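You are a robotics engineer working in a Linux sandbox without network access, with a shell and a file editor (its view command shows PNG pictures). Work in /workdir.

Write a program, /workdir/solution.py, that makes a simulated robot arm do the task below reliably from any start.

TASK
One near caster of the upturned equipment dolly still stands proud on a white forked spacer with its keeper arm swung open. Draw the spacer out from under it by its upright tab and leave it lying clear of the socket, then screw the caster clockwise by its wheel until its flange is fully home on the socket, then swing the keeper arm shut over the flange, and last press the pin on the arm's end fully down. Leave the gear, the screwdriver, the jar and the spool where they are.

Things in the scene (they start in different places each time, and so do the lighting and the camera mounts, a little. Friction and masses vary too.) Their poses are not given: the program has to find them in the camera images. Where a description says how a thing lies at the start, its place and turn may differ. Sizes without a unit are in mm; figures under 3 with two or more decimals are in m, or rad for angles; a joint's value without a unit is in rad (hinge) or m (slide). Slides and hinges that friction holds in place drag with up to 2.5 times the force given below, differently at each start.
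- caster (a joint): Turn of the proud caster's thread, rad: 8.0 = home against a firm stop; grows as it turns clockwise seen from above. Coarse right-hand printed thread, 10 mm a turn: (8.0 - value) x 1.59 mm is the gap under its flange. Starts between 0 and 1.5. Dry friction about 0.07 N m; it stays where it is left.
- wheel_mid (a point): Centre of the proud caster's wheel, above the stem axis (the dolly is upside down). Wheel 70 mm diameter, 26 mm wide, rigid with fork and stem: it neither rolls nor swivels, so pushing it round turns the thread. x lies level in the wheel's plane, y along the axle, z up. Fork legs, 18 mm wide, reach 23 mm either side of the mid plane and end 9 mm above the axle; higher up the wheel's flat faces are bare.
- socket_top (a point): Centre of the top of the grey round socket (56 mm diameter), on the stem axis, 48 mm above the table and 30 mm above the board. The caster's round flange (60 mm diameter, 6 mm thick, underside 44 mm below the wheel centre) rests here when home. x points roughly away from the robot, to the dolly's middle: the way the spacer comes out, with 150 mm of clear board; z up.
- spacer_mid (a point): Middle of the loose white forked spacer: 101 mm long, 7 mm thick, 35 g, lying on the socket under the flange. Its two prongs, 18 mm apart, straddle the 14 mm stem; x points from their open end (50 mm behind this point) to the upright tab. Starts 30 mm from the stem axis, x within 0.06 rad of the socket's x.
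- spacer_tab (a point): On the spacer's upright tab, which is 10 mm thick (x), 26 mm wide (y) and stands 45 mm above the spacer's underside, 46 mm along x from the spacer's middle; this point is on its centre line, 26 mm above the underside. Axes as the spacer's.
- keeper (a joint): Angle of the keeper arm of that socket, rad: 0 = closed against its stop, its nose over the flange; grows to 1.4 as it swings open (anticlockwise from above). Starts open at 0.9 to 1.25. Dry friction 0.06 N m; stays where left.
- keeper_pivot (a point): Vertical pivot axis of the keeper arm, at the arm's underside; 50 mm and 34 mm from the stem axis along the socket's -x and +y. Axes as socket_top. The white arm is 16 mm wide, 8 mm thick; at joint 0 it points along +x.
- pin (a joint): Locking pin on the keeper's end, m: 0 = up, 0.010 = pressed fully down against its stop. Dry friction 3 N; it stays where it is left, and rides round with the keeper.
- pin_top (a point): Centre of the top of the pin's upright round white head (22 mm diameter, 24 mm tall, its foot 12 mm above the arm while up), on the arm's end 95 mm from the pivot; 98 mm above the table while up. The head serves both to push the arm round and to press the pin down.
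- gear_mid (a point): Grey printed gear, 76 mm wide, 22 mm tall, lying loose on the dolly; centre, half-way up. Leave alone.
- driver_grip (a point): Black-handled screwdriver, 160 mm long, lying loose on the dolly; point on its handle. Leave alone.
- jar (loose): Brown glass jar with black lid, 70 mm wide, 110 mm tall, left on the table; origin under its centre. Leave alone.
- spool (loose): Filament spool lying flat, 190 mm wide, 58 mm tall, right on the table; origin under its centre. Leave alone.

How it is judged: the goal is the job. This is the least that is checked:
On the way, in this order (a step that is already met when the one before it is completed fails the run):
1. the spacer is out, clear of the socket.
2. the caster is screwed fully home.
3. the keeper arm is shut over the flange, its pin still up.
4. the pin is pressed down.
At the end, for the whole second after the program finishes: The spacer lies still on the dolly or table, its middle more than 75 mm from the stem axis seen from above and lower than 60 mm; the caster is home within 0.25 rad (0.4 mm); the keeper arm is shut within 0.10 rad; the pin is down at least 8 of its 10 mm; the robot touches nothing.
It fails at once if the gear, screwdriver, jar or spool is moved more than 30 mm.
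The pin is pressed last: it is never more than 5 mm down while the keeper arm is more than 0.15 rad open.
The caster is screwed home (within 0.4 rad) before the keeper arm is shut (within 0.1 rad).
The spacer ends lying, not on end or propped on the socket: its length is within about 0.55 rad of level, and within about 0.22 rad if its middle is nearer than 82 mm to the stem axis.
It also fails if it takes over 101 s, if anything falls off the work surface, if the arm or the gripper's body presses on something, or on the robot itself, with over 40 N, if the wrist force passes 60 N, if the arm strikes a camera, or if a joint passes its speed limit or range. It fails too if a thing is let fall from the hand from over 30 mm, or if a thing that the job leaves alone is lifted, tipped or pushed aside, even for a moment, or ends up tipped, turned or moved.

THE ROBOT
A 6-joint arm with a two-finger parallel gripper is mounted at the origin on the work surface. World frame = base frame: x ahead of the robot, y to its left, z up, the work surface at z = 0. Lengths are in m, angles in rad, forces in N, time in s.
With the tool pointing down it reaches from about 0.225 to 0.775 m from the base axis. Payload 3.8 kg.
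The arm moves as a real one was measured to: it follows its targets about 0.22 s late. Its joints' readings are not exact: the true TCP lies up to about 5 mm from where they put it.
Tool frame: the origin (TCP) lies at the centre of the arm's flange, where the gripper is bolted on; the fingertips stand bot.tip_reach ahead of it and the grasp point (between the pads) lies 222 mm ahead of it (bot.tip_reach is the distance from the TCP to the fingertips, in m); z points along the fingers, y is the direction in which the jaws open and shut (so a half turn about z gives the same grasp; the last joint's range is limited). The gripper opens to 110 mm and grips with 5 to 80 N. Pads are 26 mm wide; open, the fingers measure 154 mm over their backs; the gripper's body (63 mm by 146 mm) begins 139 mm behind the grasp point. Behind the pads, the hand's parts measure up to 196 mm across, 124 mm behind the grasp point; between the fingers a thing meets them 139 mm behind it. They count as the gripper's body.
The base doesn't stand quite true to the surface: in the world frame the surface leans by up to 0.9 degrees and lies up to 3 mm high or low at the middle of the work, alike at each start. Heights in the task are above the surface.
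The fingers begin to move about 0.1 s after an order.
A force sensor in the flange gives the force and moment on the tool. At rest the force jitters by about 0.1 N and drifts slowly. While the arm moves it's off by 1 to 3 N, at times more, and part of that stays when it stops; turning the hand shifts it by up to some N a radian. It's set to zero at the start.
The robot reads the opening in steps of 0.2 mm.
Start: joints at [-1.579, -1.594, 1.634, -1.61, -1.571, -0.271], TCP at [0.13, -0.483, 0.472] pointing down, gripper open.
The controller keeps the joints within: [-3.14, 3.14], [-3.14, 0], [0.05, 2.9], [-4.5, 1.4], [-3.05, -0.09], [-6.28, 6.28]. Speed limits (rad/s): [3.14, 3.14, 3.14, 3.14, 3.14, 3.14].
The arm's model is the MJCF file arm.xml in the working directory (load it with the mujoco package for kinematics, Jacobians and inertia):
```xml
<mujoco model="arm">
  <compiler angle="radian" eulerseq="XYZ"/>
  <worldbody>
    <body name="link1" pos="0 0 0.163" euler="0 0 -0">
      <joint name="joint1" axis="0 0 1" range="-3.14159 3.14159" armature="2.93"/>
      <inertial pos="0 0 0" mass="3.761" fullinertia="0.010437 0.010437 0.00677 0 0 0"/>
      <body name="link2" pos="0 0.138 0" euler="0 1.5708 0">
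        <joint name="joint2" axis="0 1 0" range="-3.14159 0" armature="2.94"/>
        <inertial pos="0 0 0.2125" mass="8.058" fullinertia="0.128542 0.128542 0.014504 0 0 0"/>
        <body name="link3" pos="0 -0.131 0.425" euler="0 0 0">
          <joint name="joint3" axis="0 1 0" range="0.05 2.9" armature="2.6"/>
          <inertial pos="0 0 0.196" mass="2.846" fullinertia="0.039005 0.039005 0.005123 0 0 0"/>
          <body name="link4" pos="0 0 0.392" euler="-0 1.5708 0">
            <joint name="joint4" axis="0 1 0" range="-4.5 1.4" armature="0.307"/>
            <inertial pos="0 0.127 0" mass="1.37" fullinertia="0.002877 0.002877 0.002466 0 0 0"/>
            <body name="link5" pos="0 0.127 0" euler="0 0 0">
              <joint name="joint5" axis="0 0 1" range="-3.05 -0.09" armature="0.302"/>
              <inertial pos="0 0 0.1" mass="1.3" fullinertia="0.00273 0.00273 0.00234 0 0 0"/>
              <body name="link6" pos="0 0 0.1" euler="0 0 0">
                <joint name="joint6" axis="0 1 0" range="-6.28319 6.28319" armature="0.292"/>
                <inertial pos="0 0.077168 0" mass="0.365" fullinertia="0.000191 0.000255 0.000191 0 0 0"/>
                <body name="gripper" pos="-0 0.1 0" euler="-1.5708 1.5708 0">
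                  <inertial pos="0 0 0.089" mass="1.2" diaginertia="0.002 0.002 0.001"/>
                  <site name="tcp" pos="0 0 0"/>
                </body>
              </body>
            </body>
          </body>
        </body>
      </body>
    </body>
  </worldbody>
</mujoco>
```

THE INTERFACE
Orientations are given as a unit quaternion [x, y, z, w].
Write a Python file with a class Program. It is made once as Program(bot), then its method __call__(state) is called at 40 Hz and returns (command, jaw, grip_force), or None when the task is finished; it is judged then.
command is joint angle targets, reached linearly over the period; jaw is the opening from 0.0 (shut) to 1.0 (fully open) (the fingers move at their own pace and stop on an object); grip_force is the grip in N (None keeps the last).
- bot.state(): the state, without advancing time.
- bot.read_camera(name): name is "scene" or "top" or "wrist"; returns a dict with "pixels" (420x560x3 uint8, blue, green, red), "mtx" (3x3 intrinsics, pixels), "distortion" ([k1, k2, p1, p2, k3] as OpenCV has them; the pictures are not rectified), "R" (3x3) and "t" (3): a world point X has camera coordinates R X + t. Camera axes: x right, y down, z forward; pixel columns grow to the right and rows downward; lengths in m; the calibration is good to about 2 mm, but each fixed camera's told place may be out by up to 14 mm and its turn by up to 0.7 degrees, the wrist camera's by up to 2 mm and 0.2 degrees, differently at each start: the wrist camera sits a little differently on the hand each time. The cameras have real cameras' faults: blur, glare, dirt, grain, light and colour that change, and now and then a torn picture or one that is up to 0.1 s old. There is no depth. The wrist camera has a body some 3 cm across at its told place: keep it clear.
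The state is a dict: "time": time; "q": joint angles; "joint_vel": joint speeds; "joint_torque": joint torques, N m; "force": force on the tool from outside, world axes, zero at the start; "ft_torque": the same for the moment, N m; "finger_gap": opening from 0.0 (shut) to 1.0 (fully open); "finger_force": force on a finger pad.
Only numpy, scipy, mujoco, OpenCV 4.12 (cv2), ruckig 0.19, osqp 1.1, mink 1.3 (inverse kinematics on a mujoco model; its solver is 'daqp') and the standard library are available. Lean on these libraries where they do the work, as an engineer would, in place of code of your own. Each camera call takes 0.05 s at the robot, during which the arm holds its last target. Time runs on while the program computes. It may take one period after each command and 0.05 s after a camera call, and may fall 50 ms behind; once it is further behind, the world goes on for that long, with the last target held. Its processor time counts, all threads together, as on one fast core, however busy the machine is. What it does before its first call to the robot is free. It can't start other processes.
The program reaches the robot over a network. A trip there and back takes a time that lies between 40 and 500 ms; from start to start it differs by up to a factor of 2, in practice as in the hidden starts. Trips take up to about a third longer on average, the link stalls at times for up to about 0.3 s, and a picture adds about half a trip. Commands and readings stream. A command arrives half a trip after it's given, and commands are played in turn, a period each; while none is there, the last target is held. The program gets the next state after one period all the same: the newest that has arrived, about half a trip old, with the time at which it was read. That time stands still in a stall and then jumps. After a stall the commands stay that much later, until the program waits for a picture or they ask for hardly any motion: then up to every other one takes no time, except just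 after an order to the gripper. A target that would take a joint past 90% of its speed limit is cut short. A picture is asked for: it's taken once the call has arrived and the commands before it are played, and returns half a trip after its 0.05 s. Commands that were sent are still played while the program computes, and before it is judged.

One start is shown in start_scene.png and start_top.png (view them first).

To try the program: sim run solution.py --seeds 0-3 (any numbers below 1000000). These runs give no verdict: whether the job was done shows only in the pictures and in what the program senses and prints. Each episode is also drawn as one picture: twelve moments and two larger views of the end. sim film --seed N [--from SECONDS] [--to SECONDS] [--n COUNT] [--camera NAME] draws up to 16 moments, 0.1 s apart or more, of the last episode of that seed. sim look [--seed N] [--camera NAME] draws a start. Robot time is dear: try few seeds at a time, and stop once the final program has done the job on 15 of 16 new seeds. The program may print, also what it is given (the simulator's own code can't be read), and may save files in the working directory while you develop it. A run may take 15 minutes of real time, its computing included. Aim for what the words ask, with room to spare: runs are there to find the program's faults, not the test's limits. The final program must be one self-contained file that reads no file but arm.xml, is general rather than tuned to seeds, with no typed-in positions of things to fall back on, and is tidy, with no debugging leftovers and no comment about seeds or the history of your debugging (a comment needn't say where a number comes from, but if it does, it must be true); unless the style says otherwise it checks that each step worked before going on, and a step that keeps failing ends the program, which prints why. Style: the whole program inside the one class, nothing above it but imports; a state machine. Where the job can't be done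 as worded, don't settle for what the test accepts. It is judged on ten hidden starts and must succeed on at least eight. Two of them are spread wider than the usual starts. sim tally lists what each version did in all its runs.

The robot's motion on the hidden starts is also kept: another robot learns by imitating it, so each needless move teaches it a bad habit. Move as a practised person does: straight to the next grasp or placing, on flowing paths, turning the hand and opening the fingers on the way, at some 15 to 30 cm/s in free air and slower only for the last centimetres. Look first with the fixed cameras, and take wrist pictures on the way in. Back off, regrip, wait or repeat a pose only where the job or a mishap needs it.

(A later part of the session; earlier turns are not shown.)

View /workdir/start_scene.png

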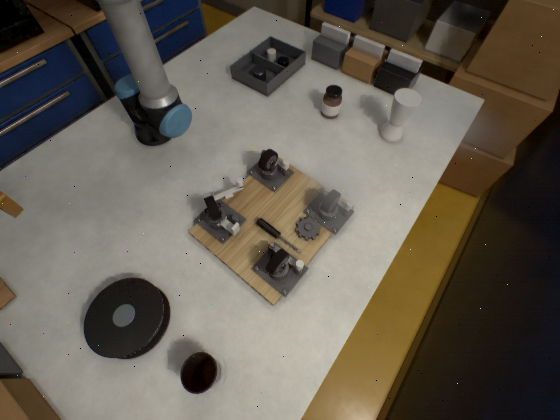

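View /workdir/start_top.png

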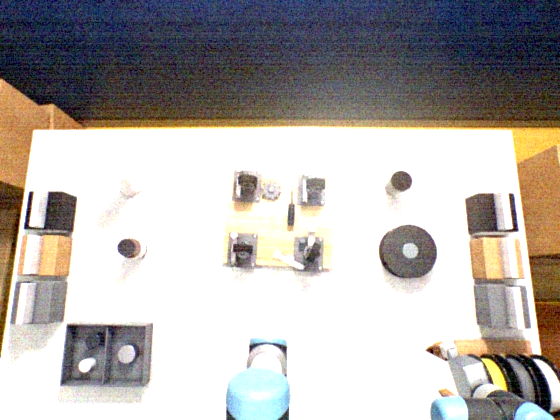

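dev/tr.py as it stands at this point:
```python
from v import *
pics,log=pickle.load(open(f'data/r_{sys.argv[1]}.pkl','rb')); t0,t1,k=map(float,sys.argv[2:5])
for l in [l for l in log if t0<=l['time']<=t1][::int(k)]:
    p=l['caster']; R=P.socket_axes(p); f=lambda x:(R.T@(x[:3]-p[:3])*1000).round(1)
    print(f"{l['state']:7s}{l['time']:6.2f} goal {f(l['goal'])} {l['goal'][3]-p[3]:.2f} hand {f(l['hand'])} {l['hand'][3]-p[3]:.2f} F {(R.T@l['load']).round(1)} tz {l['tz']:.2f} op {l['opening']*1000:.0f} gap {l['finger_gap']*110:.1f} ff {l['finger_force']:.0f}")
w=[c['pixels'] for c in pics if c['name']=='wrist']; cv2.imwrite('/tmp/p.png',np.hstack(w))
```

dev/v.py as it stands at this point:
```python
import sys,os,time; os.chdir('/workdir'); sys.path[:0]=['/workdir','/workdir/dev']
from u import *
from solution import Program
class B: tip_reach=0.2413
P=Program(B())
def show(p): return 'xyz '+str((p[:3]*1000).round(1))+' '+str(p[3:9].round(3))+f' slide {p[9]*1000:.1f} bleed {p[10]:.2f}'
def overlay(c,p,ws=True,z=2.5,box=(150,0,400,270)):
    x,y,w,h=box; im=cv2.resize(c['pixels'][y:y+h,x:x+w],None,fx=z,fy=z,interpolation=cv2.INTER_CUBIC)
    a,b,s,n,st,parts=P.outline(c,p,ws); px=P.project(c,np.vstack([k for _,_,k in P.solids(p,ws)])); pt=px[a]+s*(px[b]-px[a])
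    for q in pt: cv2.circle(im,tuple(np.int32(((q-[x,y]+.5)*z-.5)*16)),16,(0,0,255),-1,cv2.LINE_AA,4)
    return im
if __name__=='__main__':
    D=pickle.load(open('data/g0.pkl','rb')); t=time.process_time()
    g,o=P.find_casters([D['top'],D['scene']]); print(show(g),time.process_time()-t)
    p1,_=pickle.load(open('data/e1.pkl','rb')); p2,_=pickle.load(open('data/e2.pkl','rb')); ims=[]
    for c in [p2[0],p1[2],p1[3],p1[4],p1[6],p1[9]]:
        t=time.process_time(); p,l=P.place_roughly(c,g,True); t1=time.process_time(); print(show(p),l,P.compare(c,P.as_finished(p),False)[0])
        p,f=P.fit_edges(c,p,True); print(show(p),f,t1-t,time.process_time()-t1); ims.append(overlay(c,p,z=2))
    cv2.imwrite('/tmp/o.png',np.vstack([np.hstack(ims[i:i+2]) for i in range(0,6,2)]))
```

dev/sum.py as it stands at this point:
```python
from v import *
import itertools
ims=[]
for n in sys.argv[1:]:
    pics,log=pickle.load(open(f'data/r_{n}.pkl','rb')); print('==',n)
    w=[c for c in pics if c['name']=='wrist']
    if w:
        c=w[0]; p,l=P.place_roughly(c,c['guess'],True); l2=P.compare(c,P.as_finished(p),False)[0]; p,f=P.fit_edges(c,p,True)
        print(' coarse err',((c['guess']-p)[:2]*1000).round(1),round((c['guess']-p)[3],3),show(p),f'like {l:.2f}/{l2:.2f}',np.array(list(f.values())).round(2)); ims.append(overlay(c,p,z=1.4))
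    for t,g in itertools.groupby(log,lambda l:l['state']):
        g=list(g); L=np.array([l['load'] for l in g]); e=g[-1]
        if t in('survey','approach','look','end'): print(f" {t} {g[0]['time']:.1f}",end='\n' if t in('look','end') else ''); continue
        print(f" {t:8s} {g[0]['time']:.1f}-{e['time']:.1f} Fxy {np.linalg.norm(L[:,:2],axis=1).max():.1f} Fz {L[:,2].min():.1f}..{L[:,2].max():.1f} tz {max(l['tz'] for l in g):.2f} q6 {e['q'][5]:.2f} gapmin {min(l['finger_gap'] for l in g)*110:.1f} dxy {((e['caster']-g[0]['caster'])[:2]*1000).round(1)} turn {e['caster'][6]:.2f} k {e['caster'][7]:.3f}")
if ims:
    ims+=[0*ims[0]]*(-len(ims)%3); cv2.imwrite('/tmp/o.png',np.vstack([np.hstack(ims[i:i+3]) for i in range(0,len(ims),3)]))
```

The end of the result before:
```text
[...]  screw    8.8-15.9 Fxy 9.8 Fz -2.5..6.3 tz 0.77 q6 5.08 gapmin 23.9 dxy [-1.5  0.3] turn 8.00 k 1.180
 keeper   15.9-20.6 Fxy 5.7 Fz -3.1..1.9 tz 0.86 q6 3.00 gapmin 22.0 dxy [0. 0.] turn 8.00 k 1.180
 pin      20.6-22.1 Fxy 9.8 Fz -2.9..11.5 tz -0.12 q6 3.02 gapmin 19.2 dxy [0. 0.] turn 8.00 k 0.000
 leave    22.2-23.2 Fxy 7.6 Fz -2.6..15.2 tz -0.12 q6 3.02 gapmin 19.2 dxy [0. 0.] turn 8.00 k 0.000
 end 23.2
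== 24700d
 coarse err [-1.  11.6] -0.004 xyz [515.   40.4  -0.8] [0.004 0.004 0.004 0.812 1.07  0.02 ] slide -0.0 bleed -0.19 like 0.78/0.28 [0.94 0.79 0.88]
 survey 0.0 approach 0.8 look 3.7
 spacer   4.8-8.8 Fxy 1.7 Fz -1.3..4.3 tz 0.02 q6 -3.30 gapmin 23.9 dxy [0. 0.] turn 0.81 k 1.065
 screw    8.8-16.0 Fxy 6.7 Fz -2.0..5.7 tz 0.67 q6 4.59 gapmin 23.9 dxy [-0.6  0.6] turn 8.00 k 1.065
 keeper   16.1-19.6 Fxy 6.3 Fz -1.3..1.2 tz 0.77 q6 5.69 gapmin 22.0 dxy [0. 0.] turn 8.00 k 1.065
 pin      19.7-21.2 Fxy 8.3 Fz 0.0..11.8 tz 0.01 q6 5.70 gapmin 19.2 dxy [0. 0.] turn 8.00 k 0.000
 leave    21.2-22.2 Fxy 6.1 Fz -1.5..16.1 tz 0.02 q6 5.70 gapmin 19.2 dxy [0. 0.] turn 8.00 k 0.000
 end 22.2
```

```bash
cd /workdir; python dev/tr.py 1a74c3 12.4 15.3 3; python dev/tr.py 1a74c3 8.2 9.3 4; cd dev; OMP_NUM_THREADS=1 python stress.py | grep '\[[rA]'; python - <<'E'
from v import *
pics,log=pickle.load(open('data/r_1a74c3.pkl','rb')); w=[c for c in pics if c['name']=='wrist']; ims=[]
for c,ws in zip(w[1:],(True,False,False)):
    p,l=P.place_roughly(c,c['guess'],ws); p,f=P.fit_edges(c,p,ws); print(show(p),l,f); ims.append(overlay(c,p,ws,z=2,box=(150,0,280,270)))
cv2.imwrite('/tmp/o.png',np.hstack(ims))
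E
```

View /tmp/o.png

```text
screw   12.42 goal [  0.    0.  119.4] 6.23 hand [  3.4  -0.1 135.7] 6.23 F [-0.2  0.4  0.2] tz -0.02 op 60 gap 59.9 ff 0
screw   12.49 goal [ -0.    0.  119.4] 6.23 hand [  1.7  -0.  130.1] 6.23 F [ 0.   0.2 -0. ] tz -0.02 op 60 gap 59.9 ff 0
screw   12.57 goal [ -0.    0.  119.4] 6.23 hand [  0.9   0.  125.8] 6.23 F [ 0.5 -0.2 -0.6] tz -0.03 op 60 gap 59.9 ff 0
screw   12.64 goal [ -0.    0.  119.4] 6.23 hand [  0.4   0.  122.9] 6.23 F [ 0.1  0.2 -0.6] tz -0.02 op 60 gap 59.9 ff 0
screw   12.72 goal [ -0.    0.  119.4] 6.23 hand [  0.2   0.  121.3] 6.23 F [ 0.5 -0.5  0. ] tz 0.00 op 0 gap 59.9 ff 0
screw   12.79 goal [ -0.    0.  119.4] 6.23 hand [  0.1   0.  120.4] 6.23 F [ 0.2 -0.5  0.2] tz 0.02 op 0 gap 59.9 ff 0
screw   12.86 goal [ -0.    0.  119.4] 6.23 hand [  0.    0.  119.9] 6.23 F [ 0.3 -0.3  0.3] tz 0.00 op 0 gap 59.9 ff 0
screw   12.93 goal [ -0.    0.  119.4] 6.23 hand [  0.    0.  119.7] 6.23 F [ 0.1 -0.3  0.3] tz -0.00 op 0 gap 59.4 ff 0
screw   13.00 goal [ -0.    0.  119.4] 6.23 hand [  0.    0.  119.6] 6.23 F [ 0.  -0.   0.4] tz 0.00 op 0 gap 40.2 ff 0
screw   13.09 goal [ -0.   -0.2 119.4] 6.23 hand [  0.   -0.2 119.6] 6.23 F [ 0.  -1.6  0.7] tz -0.00 op 0 gap 23.9 ff 30
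screw   13.15 goal [ -0.   -0.2 119.4] 6.22 hand [  0.   -0.3 119.5] 6.23 F [ 0.  -1.6  0.6] tz 0.00 op 0 gap 23.9 ff 30
screw   13.23 goal [ -0.   -0.3 119.4] 6.18 hand [  0.   -0.2 119.5] 6.23 F [-0.2 -1.9  1.3] tz -0.00 op 0 gap 23.9 ff 30
screw   13.32 goal [ -0.   -0.3 119.3] 6.12 hand [  0.   -0.3 119.5] 6.23 F [ 0.1 -1.2  1.1] tz 0.01 op 0 gap 23.9 ff 30
screw   13.36 goal [ -0.   -0.3 119.2] 6.03 hand [  0.   -0.3 119.5] 6.23 F [ 0.  -1.5  1.3] tz 0.05 op 0 gap 23.9 ff 30
screw   13.46 goal [ -0.1  -0.3 119. ] 5.92 hand [ -0.   -0.3 119.5] 6.22 F [-0.4 -0.9  1.1] tz 0.08 op 0 gap 23.9 ff 30
screw   13.53 goal [ -0.1  -0.3 118.8] 5.77 hand [ -0.   -0.4 119.5] 6.20 F [ 0.3 -1.3  1. ] tz 0.06 op 0 gap 23.9 ff 30
screw   13.61 goal [ -0.1  -0.3 118.6] 5.62 hand [ -0.   -0.4 119.5] 6.18 F [-0.4 -1.1  1. ] tz 0.07 op 0 gap 23.9 ff 30
screw   13.68 goal [ -0.2  -0.3 118.3] 5.45 hand [ -0.   -0.5 119.4] 6.13 F [-0.2 -1.   0.5] tz 0.07 op 0 gap 23.9 ff 30
screw   13.70 goal [ -0.2  -0.3 118. ] 5.29 hand [ -0.   -0.5 119.4] 6.12 F [-0.5 -1.3  0.3] tz 0.07 op 0 gap 23.9 ff 30
screw   13.84 goal [ -0.2  -0.3 117.8] 5.12 hand [ -0.1  -0.6 119.1] 5.96 F [-1.1 -2.  -0.4] tz 0.06 op 0 gap 23.9 ff 30
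screw   13.92 goal [ -0.3  -0.3 117.5] 4.96 hand [ -0.1  -0.8 119. ] 5.84 F [ 0.4 -2.6 -0.1] tz 0.02 op 0 gap 23.9 ff 30
screw   13.98 goal [ -0.3  -0.3 117.3] 4.79 hand [ -0.2  -0.9 118.8] 5.74 F [-0.8 -3.8 -0. ] tz 0.02 op 0 gap 23.9 ff 30
screw   14.06 goal [ -0.4  -0.4 117. ] 4.63 hand [ -0.3  -1.  118.6] 5.62 F [-1.5 -4.8  0.4] tz 0.02 op 0 gap 23.9 ff 30
screw   14.14 goal [ -0.5  -0.4 116.7] 4.46 hand [ -0.4  -1.1 118.4] 5.46 F [-2.4 -4.8  0.5] tz 0.02 op 0 gap 23.9 ff 30
screw   14.22 goal [ -0.6  -0.4 116.5] 4.30 hand [ -0.5  -1.2 118.1] 5.31 F [-2.9 -5.8  0.5] tz 0.00 op 0 gap 23.9 ff 30
screw   14.28 goal [ -0.7  -0.4 116.2] 4.13 hand [ -0.6  -1.2 117.9] 5.18 F [-3.8 -5.6  0.5] tz -0.00 op 0 gap 23.9 ff 30
screw   14.37 goal [ -0.9  -0.5 116. ] 3.97 hand [ -0.8  -1.3 117.6] 5.00 F [-5.2 -6.   1.6] tz -0.02 op 0 gap 23.9 ff 30
screw   14.43 goal [ -1.1  -0.4 115.7] 3.80 hand [ -0.9  -1.4 117.4] 4.85 F [-5.9 -5.9  2. ] tz -0.02 op 0 gap 23.9 ff 30
screw   14.51 goal [ -1.3  -0.4 115.5] 3.64 hand [ -1.1  -1.4 117.1] 4.69 F [-6.7 -5.3  2.6] tz 0.01 op 0 gap 23.9 ff 30
screw   14.58 goal [ -1.4  -0.3 115.2] 3.47 hand [ -1.2  -1.4 116.9] 4.53 F [-6.9 -4.5  3.2] tz -0.00 op 0 gap 23.9 ff 30
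screw   14.67 goal [ -1.6  -0.2 115. ] 3.31 hand [ -1.4  -1.3 116.6] 4.34 F [-8.3 -3.8  1.8] tz -0.01 op 0 gap 23.9 ff 30
screw   14.73 goal [ -1.8  -0.1 114.7] 3.14 hand [ -1.6  -1.3 116.3] 4.20 F [-9.7 -4.5  1.7] tz 0.01 op 0 gap 23.9 ff 30
screw   14.82 goal [ -1.8   0.1 114.4] 2.98 hand [ -1.8  -1.2 116. ] 4.01 F [-8.8 -2.8  3.3] tz 0.02 op 0 gap 23.9 ff 30
screw   14.88 goal [ -1.9   0.2 114.2] 2.81 hand [ -1.9  -1.1 115.8] 3.87 F [-8.3 -2.6  3.3] tz 0.02 op 0 gap 23.9 ff 30
screw   14.96 goal [ -1.9   0.4 113.9] 2.65 hand [ -2.1  -0.9 115.5] 3.70 F [-8.7 -1.8  3.1] tz 0.04 op 0 gap 23.9 ff 30
screw   15.04 goal [ -1.9   0.5 113.7] 2.48 hand [ -2.2  -0.7 115.2] 3.52 F [-8.7 -2.3  2.9] tz 0.07 op 0 gap 23.9 ff 30
back off 15.10 goal [ -1.9   0.6 113.6] 2.43 hand [ -2.3  -0.6 115. ] 3.39 F [-7.9 -1.3  4. ] tz 0.08 op 40 gap 23.9 ff 30
back off 15.18 goal [ -1.9   0.6 113.6] 2.43 hand [ -2.4  -0.4 114.8] 3.22 F [-6.4 -1.5  2.4] tz 0.11 op 40 gap 23.9 ff 30
back off 15.26 goal [ -1.9   0.6 113.7] 2.43 hand [ -2.5  -0.1 114.5] 3.04 F [-7.   0.7  2.3] tz 0.13 op 40 gap 23.9 ff 30
spacer   8.24 goal [77.7  2.9 62.1] 6.32 hand [75.6  2.1 84.7] 6.31 F [-0.4 -0.8 -0.3] tz 0.02 op 50 gap 50.0 ff 0
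spacer   8.34 goal [77.7  2.9 62.1] 6.32 hand [76.6  2.5 74.4] 6.31 F [-0.6 -0.8 -0.9] tz 0.03 op 50 gap 50.0 ff 0
spacer   8.44 goal [77.7  2.9 62.1] 6.32 hand [77.1  2.8 67.9] 6.32 F [ 0.5 -0.6 -0.9] tz 0.02 op 50 gap 50.0 ff 0
spacer   8.54 goal [77.7  2.9 62.1] 6.32 hand [77.5  2.9 64.5] 6.32 F [0.  0.  0.5] tz 0.01 op 0 gap 50.0 ff 0
spacer   8.64 goal [77.7  2.9 62.1] 6.32 hand [77.6  2.9 63.1] 6.32 F [-0.2  0.2  0.5] tz 0.00 op 0 gap 50.0 ff 0
spacer   8.74 goal [77.7  2.9 62.1] 6.32 hand [77.7  2.9 62.5] 6.32 F [-0.4 -0.   0.2] tz 0.00 op 0 gap 49.5 ff 0
spacer   8.83 goal [77.7  2.9 62.1] 6.32 hand [77.7  2.9 62.3] 6.32 F [0.6 0.9 0.1] tz -0.03 op 0 gap 24.2 ff 12
spacer   8.93 goal [78.6  2.9 62.1] 6.32 hand [77.7  2.9 62.2] 6.32 F [-0.2 -0.2  0.6] tz 0.00 op 0 gap 23.9 ff 15
spacer   8.98 goal [82.5  3.1 61.8] 6.32 hand [77.7  2.9 62.2] 6.32 F [-0.1 -0.3  0.6] tz -0.00 op 0 gap 23.9 ff 15
spacer   9.14 goal [91.2  3.4 61.3] 6.32 hand [77.8  2.9 62.2] 6.32 F [-0.7 -0.2  0.7] tz 0.01 op 0 gap 23.9 ff 15
spacer   9.24 goal [104.1   3.9  60.5] 6.32 hand [78.1  2.9 62.2] 6.32 F [-0.6  0.1  0.5] tz 0.01 op 0 gap 23.9 ff 15
20803b ['9', '2', '2', '9', '2', '2'] [rej BAD l=0.47/0.29 f=0.23 m=0.35 e=[2.  1.7 1.6] [0.03 1.64 0.   0.02]] 0.67/0.31 0.51/0.22 0.66/0.32 0.62/0.30
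xyz [644.1 -15.8   0.6] [ 0.317  0.004 -0.     0.198  1.07   0.037] slide -0.2 bleed -0.19 0.7317896485328674 {'plate': np.float64(0.8368794326241135), 'wheel': np.float64(1.0), 'spacer': np.float64(0.6909090909090909)}
xyz [644.1 -15.6   0.9] [ 0.317  0.004 -0.001  3.765  1.045  0.   ] slide 0.0 bleed -0.22 0.7573269009590149 {'plate': np.float64(0.9133333333333333), 'wheel': np.float64(0.9560439560439561)}
xyz [644.  -15.6   1. ] [ 0.316  0.002 -0.001  8.001  1.045  0.   ] slide 0.0 bleed -0.07 0.805170476436615 {'plate': np.float64(0.7536231884057971), 'wheel': np.float64(1.0)}
```

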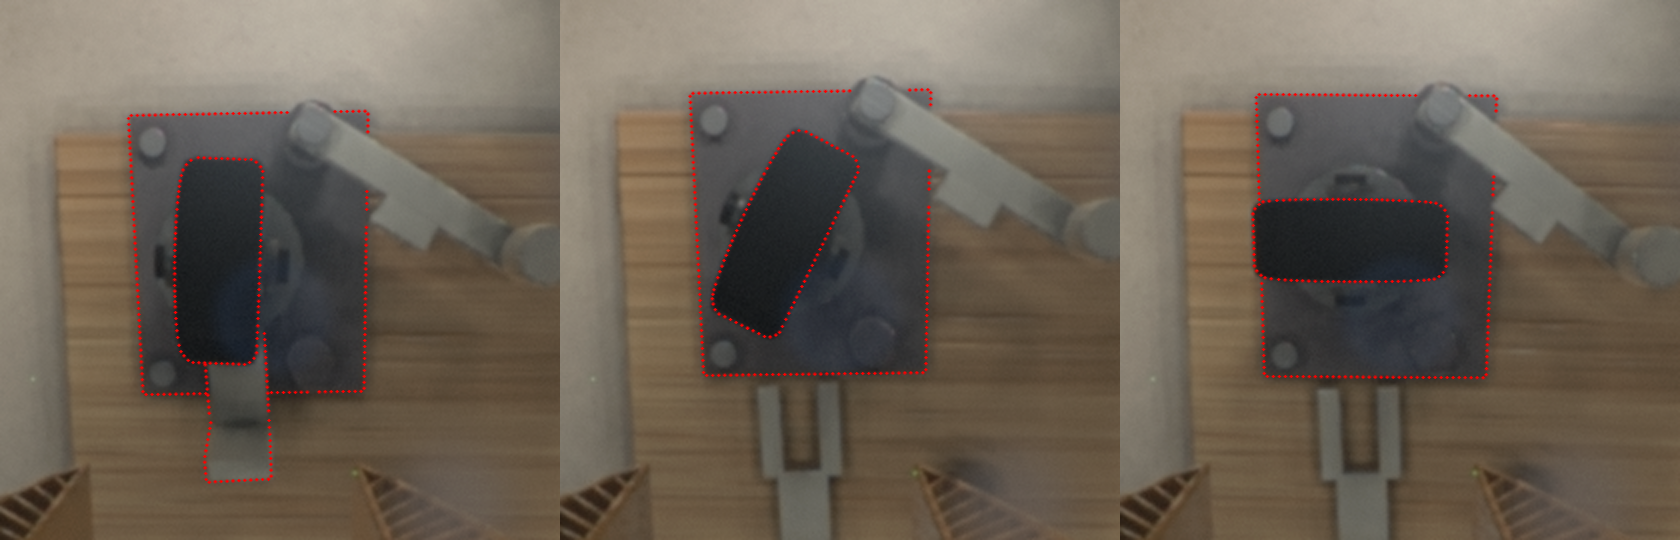

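```bash
cd /workdir; python dev/tr.py 1a74c3 9.3 12.0 2; sim film --seed 18 --from 9.9 --to 11.4 --n 16 --camera wrist
```

```text
spacer   9.32 goal [115.1   4.3  59.9] 6.32 hand [79.3  2.9 62.1] 6.32 F [-0.4 -0.2  0.2] tz 0.01 op 0 gap 23.9 ff 15
spacer   9.36 goal [122.6   4.6  59.4] 6.32 hand [80.6  3.  62. ] 6.32 F [-1.1 -0.3 -0. ] tz 0.02 op 0 gap 23.9 ff 15
spacer   9.40 goal [130.1   4.9  59. ] 6.32 hand [82.5  3.  61.9] 6.32 F [-1.4 -0.1 -0.9] tz 0.02 op 0 gap 23.9 ff 15
spacer   9.46 goal [137.4   5.2  58.5] 6.32 hand [86.2  3.2 61.7] 6.32 F [-1.6 -0.1 -0.9] tz 0.01 op 0 gap 23.9 ff 15
spacer   9.52 goal [144.3   5.4  58.1] 6.32 hand [91.3  3.3 61.5] 6.32 F [-0.9 -0.7 -0.7] tz 0.01 op 0 gap 23.9 ff 15
spacer   9.54 goal [150.4   5.7  57.8] 6.32 hand [93.9  3.4 61.3] 6.32 F [-1.5 -0.3 -0.8] tz 0.01 op 0 gap 23.9 ff 15
spacer   9.62 goal [155.4   5.9  57.5] 6.32 hand [102.6   3.6  60.9] 6.32 F [-0.4  0.5 -0.6] tz 0.01 op 0 gap 23.9 ff 15
spacer   9.67 goal [159.1   6.   57.1] 6.32 hand [109.1   3.8  60.5] 6.32 F [-0.1  0.1 -0.6] tz 0.00 op 0 gap 23.9 ff 15
spacer   9.68 goal [161.7   6.1  56.6] 6.32 hand [111.4   3.9  60.4] 6.32 F [-0.2 -0.  -0.8] tz 0.00 op 0 gap 23.9 ff 15
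spacer   9.77 goal [163.1   6.1  55.6] 6.32 hand [123.    4.2  59.8] 6.32 F [-0.5 -0.   0. ] tz 0.01 op 0 gap 23.9 ff 15
spacer   9.80 goal [163.7   6.2  54.1] 6.32 hand [127.7   4.4  59.5] 6.32 F [-0.1  0.9 -1.1] tz 0.00 op 0 gap 23.9 ff 15
spacer   9.86 goal [163.9   6.2  52.1] 6.32 hand [135.6   4.7  59. ] 6.32 F [-0.7 -0.1 -0.4] tz 0.03 op 0 gap 23.9 ff 15
spacer   9.89 goal [163.9   6.1  49.8] 6.32 hand [139.8   4.9  58.7] 6.32 F [-0.2  0.1 -0.1] tz 0.02 op 0 gap 23.9 ff 15
spacer   9.97 goal [163.9   6.1  47.3] 6.32 hand [148.1   5.2  58. ] 6.32 F [ 0.6 -0.1  0.1] tz 0.02 op 0 gap 23.9 ff 15
spacer  10.02 goal [163.9   6.1  44.8] 6.32 hand [152.6   5.5  57.5] 6.32 F [ 1.  -0.2 -0.8] tz 0.02 op 0 gap 23.9 ff 15
spacer  10.07 goal [163.9   6.1  42.7] 6.32 hand [156.1   5.7  56.9] 6.32 F [ 0.8  0.  -0.3] tz 0.02 op 0 gap 23.9 ff 15
spacer  10.10 goal [163.9   6.1  40.9] 6.32 hand [157.9   5.8  56.2] 6.32 F [ 0.3  0.3 -0.2] tz 0.01 op 0 gap 23.9 ff 15
spacer  10.16 goal [163.9   6.1  39.8] 6.32 hand [160.2   5.9  54.7] 6.32 F [ 0.3  0.  -0.4] tz 0.01 op 0 gap 23.9 ff 15
spacer  10.21 goal [163.9   6.1  39.2] 6.32 hand [161.6   6.   53.1] 6.32 F [ 0.  -0.4 -0.2] tz 0.00 op 0 gap 23.9 ff 15
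spacer  10.26 goal [163.9   6.1  39. ] 6.32 hand [162.6   6.   51.3] 6.32 F [ 0.  -0.2 -0.3] tz 0.01 op 0 gap 23.9 ff 15
spacer  10.30 goal [163.9   6.1  39. ] 6.32 hand [163.1   6.   49.7] 6.32 F [-1.3 -0.2  0.6] tz 0.04 op 0 gap 23.9 ff 16
spacer  10.37 goal [163.9   6.1  39. ] 6.32 hand [163.5   5.7  47.1] 6.32 F [-3.8 -1.1  3. ] tz 0.07 op 0 gap 23.9 ff 18
spacer  10.41 goal [163.9   6.1  38.8] 6.32 hand [163.5   5.5  45.6] 6.32 F [-5.1 -2.8  4.5] tz 0.10 op 0 gap 23.9 ff 19
spacer  10.47 goal [163.9   6.1  38.7] 6.32 hand [163.6   5.2  43.8] 6.32 F [-5.1 -3.7  5.2] tz 0.09 op 38 gap 23.9 ff 21
spacer  10.51 goal [163.9   6.1  38.7] 6.32 hand [163.6   5.1  42.8] 6.32 F [-5.7 -4.5  6.2] tz 0.10 op 38 gap 23.9 ff 22
spacer  10.56 goal [163.9   6.1  38.7] 6.32 hand [163.7   5.5  41.5] 6.32 F [-2.  -0.8  0.3] tz 0.03 op 38 gap 23.9 ff 18
screw   10.61 goal [163.9   6.1  38.7] 6.32 hand [163.4   5.4  40.6] 6.32 F [-5.4 -3.3  2.7] tz 0.09 op 38 gap 23.9 ff 20
screw   10.66 goal [163.9   6.1  39. ] 6.32 hand [163.3   5.3  40. ] 6.32 F [-6.1 -3.   3.7] tz 0.10 op 38 gap 23.9 ff 20
screw   10.72 goal [163.9   6.1  40. ] 6.32 hand [163.1   4.8  39.7] 6.32 F [-10.7 -16.4   4.1] tz 0.11 op 38 gap 28.6 ff 10
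screw   10.76 goal [163.9   6.1  42.3] 6.32 hand [162.5   3.2  39.6] 6.32 F [-13.9 -17.3   5. ] tz 0.17 op 38 gap 34.0 ff 10
screw   10.81 goal [163.9   6.1  46.3] 6.32 hand [162.2   2.7  39.4] 6.32 F [-14.8 -16.    4.8] tz 0.18 op 38 gap 36.4 ff 9
screw   10.86 goal [163.9   6.2  52.3] 6.32 hand [162.2   2.7  39.3] 6.32 F [-14.4 -16.    6.2] tz 0.21 op 38 gap 37.3 ff 10
screw   10.90 goal [163.9   6.2  60.3] 6.32 hand [162.2   2.6  39.3] 6.32 F [-14.3 -16.4   5.8] tz 0.21 op 38 gap 37.6 ff 10
screw   10.97 goal [163.9   6.2  69.9] 6.32 hand [162.1   2.7  39.5] 6.32 F [-13.8 -15.2   2.5] tz 0.21 op 38 gap 37.8 ff 9
screw   11.01 goal [163.9   6.3  80.8] 6.32 hand [161.9   3.   39.8] 6.32 F [-13.8 -13.4  -1.8] tz 0.26 op 38 gap 37.8 ff 8
screw   11.06 goal [163.5   6.3  92.3] 6.32 hand [161.6   3.6  40.7] 6.32 F [-14.   -8.7  -6.7] tz 0.29 op 38 gap 37.8 ff 7
screw   11.11 goal [162.3   6.3 104. ] 6.32 hand [161.4   4.5  42.8] 6.32 F [-13.4  -5.1  -8.4] tz 0.33 op 38 gap 38.0 ff 7
screw   11.17 goal [159.6   6.2 115.5] 6.32 hand [161.5   5.3  47.4] 6.32 F [-11.6  -3.6  -7.3] tz 0.27 op 38 gap 38.0 ff 6
screw   11.21 goal [155.1   6.1 126.1] 6.32 hand [162.    5.5  52.5] 6.32 F [-5.8 -2.4 -4.4] tz 0.11 op 38 gap 38.0 ff 3
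screw   11.26 goal [148.6   5.9 135.4] 6.31 hand [163.3   5.8  60.5] 6.32 F [ 0.9  1.  -0.4] tz -0.00 op 60 gap 38.0 ff 0
screw   11.30 goal [140.2   5.6 142.9] 6.31 hand [163.8   6.   68.1] 6.32 F [ 0.6 -0.2 -0.1] tz 0.00 op 60 gap 38.0 ff 0
screw   11.37 goal [129.7   5.2 148.4] 6.30 hand [163.5   6.1  81. ] 6.32 F [-0.1 -0.9 -0.2] tz 0.01 op 60 gap 38.0 ff 0
screw   11.41 goal [117.5   4.7 151.9] 6.30 hand [162.8   6.1  89.6] 6.32 F [ 0.1  0.  -0.4] tz 0.00 op 60 gap 38.0 ff 0
screw   11.43 goal [104.    4.2 153.9] 6.29 hand [162.    6.   94.8] 6.32 F [1.2 0.1 0.2] tz -0.02 op 60 gap 38.0 ff 0
screw   11.52 goal [ 89.7   3.6 154.7] 6.28 hand [157.3   5.9 112.1] 6.32 F [ 1.6 -0.3  0.5] tz 0.01 op 60 gap 40.9 ff 0
screw   11.56 goal [ 75.2   3.1 154.9] 6.27 hand [153.3   5.7 120. ] 6.31 F [2.4 0.8 0.8] tz 0.01 op 60 gap 50.9 ff 0
screw   11.62 goal [ 60.9   2.5 154.9] 6.26 hand [145.9   5.4 130.1] 6.31 F [2.4 0.8 1.4] tz -0.02 op 60 gap 57.3 ff 0
screw   11.67 goal [ 47.3   2.  154.9] 6.26 hand [137.7   5.  137.3] 6.31 F [1.8 0.4 2. ] tz -0.02 op 60 gap 59.1 ff 0
screw   11.72 goal [ 35.    1.5 154.8] 6.25 hand [128.    4.5 142.9] 6.30 F [ 2.7  0.3 -0.2] tz -0.02 op 60 gap 59.8 ff 0
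screw   11.75 goal [ 24.4   1.1 154.4] 6.24 hand [120.7   4.1 145.9] 6.30 F [1.6 0.8 0.6] tz -0.00 op 60 gap 59.8 ff 0
screw   11.80 goal [ 15.8   0.7 153.3] 6.24 hand [108.8   3.5 149.4] 6.29 F [ 1.4  1.1 -0.1] tz -0.01 op 60 gap 59.9 ff 0
screw   11.86 goal [  9.2   0.5 151.1] 6.24 hand [ 93.9   2.8 152.1] 6.28 F [0.6 1.1 0.3] tz -0.03 op 60 gap 59.9 ff 0
screw   11.91 goal [  4.6   0.3 147.9] 6.23 hand [ 80.7   2.1 153.5] 6.27 F [ 0.7  0.8 -0.6] tz -0.02 op 60 gap 59.9 ff 0
screw   11.94 goal [  1.9   0.2 144. ] 6.23 hand [ 72.    1.8 154.2] 6.27 F [-0.2  0.1 -1. ] tz -0.02 op 60 gap 59.9 ff 0
picture: /workdir/pics/part_1_18.png
```

View /workdir/pics/part_1_18.png

```bash
cd /workdir/dev; python - <<'E'
from v import *
ims=[]
for n in ['1a74c3','c20212','b1329a','337b28','37d5c5','b5199c','f8a00e','6e2f6e']:
    pics,log=pickle.load(open(f'data/r_{n}.pkl','rb')); w=[c for c in pics if c['name']=='wrist']; c=w[1 if n=='1a74c3' else 0]
    p,l=P.place_roughly(c,c['guess'],True); p,f=P.fit_edges(c,p,True)
    o=p[:3]+P.socket_axes(p)@[0.17,0,0]
    im=ortho(c,o[0],o[1],o[2]+0.066,0.08,0.0004,p[3]); im=np.uint8(np.clip(im*(130/im.mean()),0,255))
    for v in range(-80,81,10):
        k=int((80-v)/.4); cv2.line(im,(k,0),(k,8),(0,0,255)); cv2.line(im,(0,k),(8,k),(0,0,255)); cv2.putText(im,str(v),(k-10,20),0,0.3,(0,0,255)); cv2.putText(im,str(v+170),(10,k+4),0,0.3,(0,0,255))
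    ims.append(im)
cv2.imwrite('/tmp/o.png',np.vstack([np.hstack(ims[:4]),np.hstack(ims[4:])]))
E
```

View /tmp/o.png

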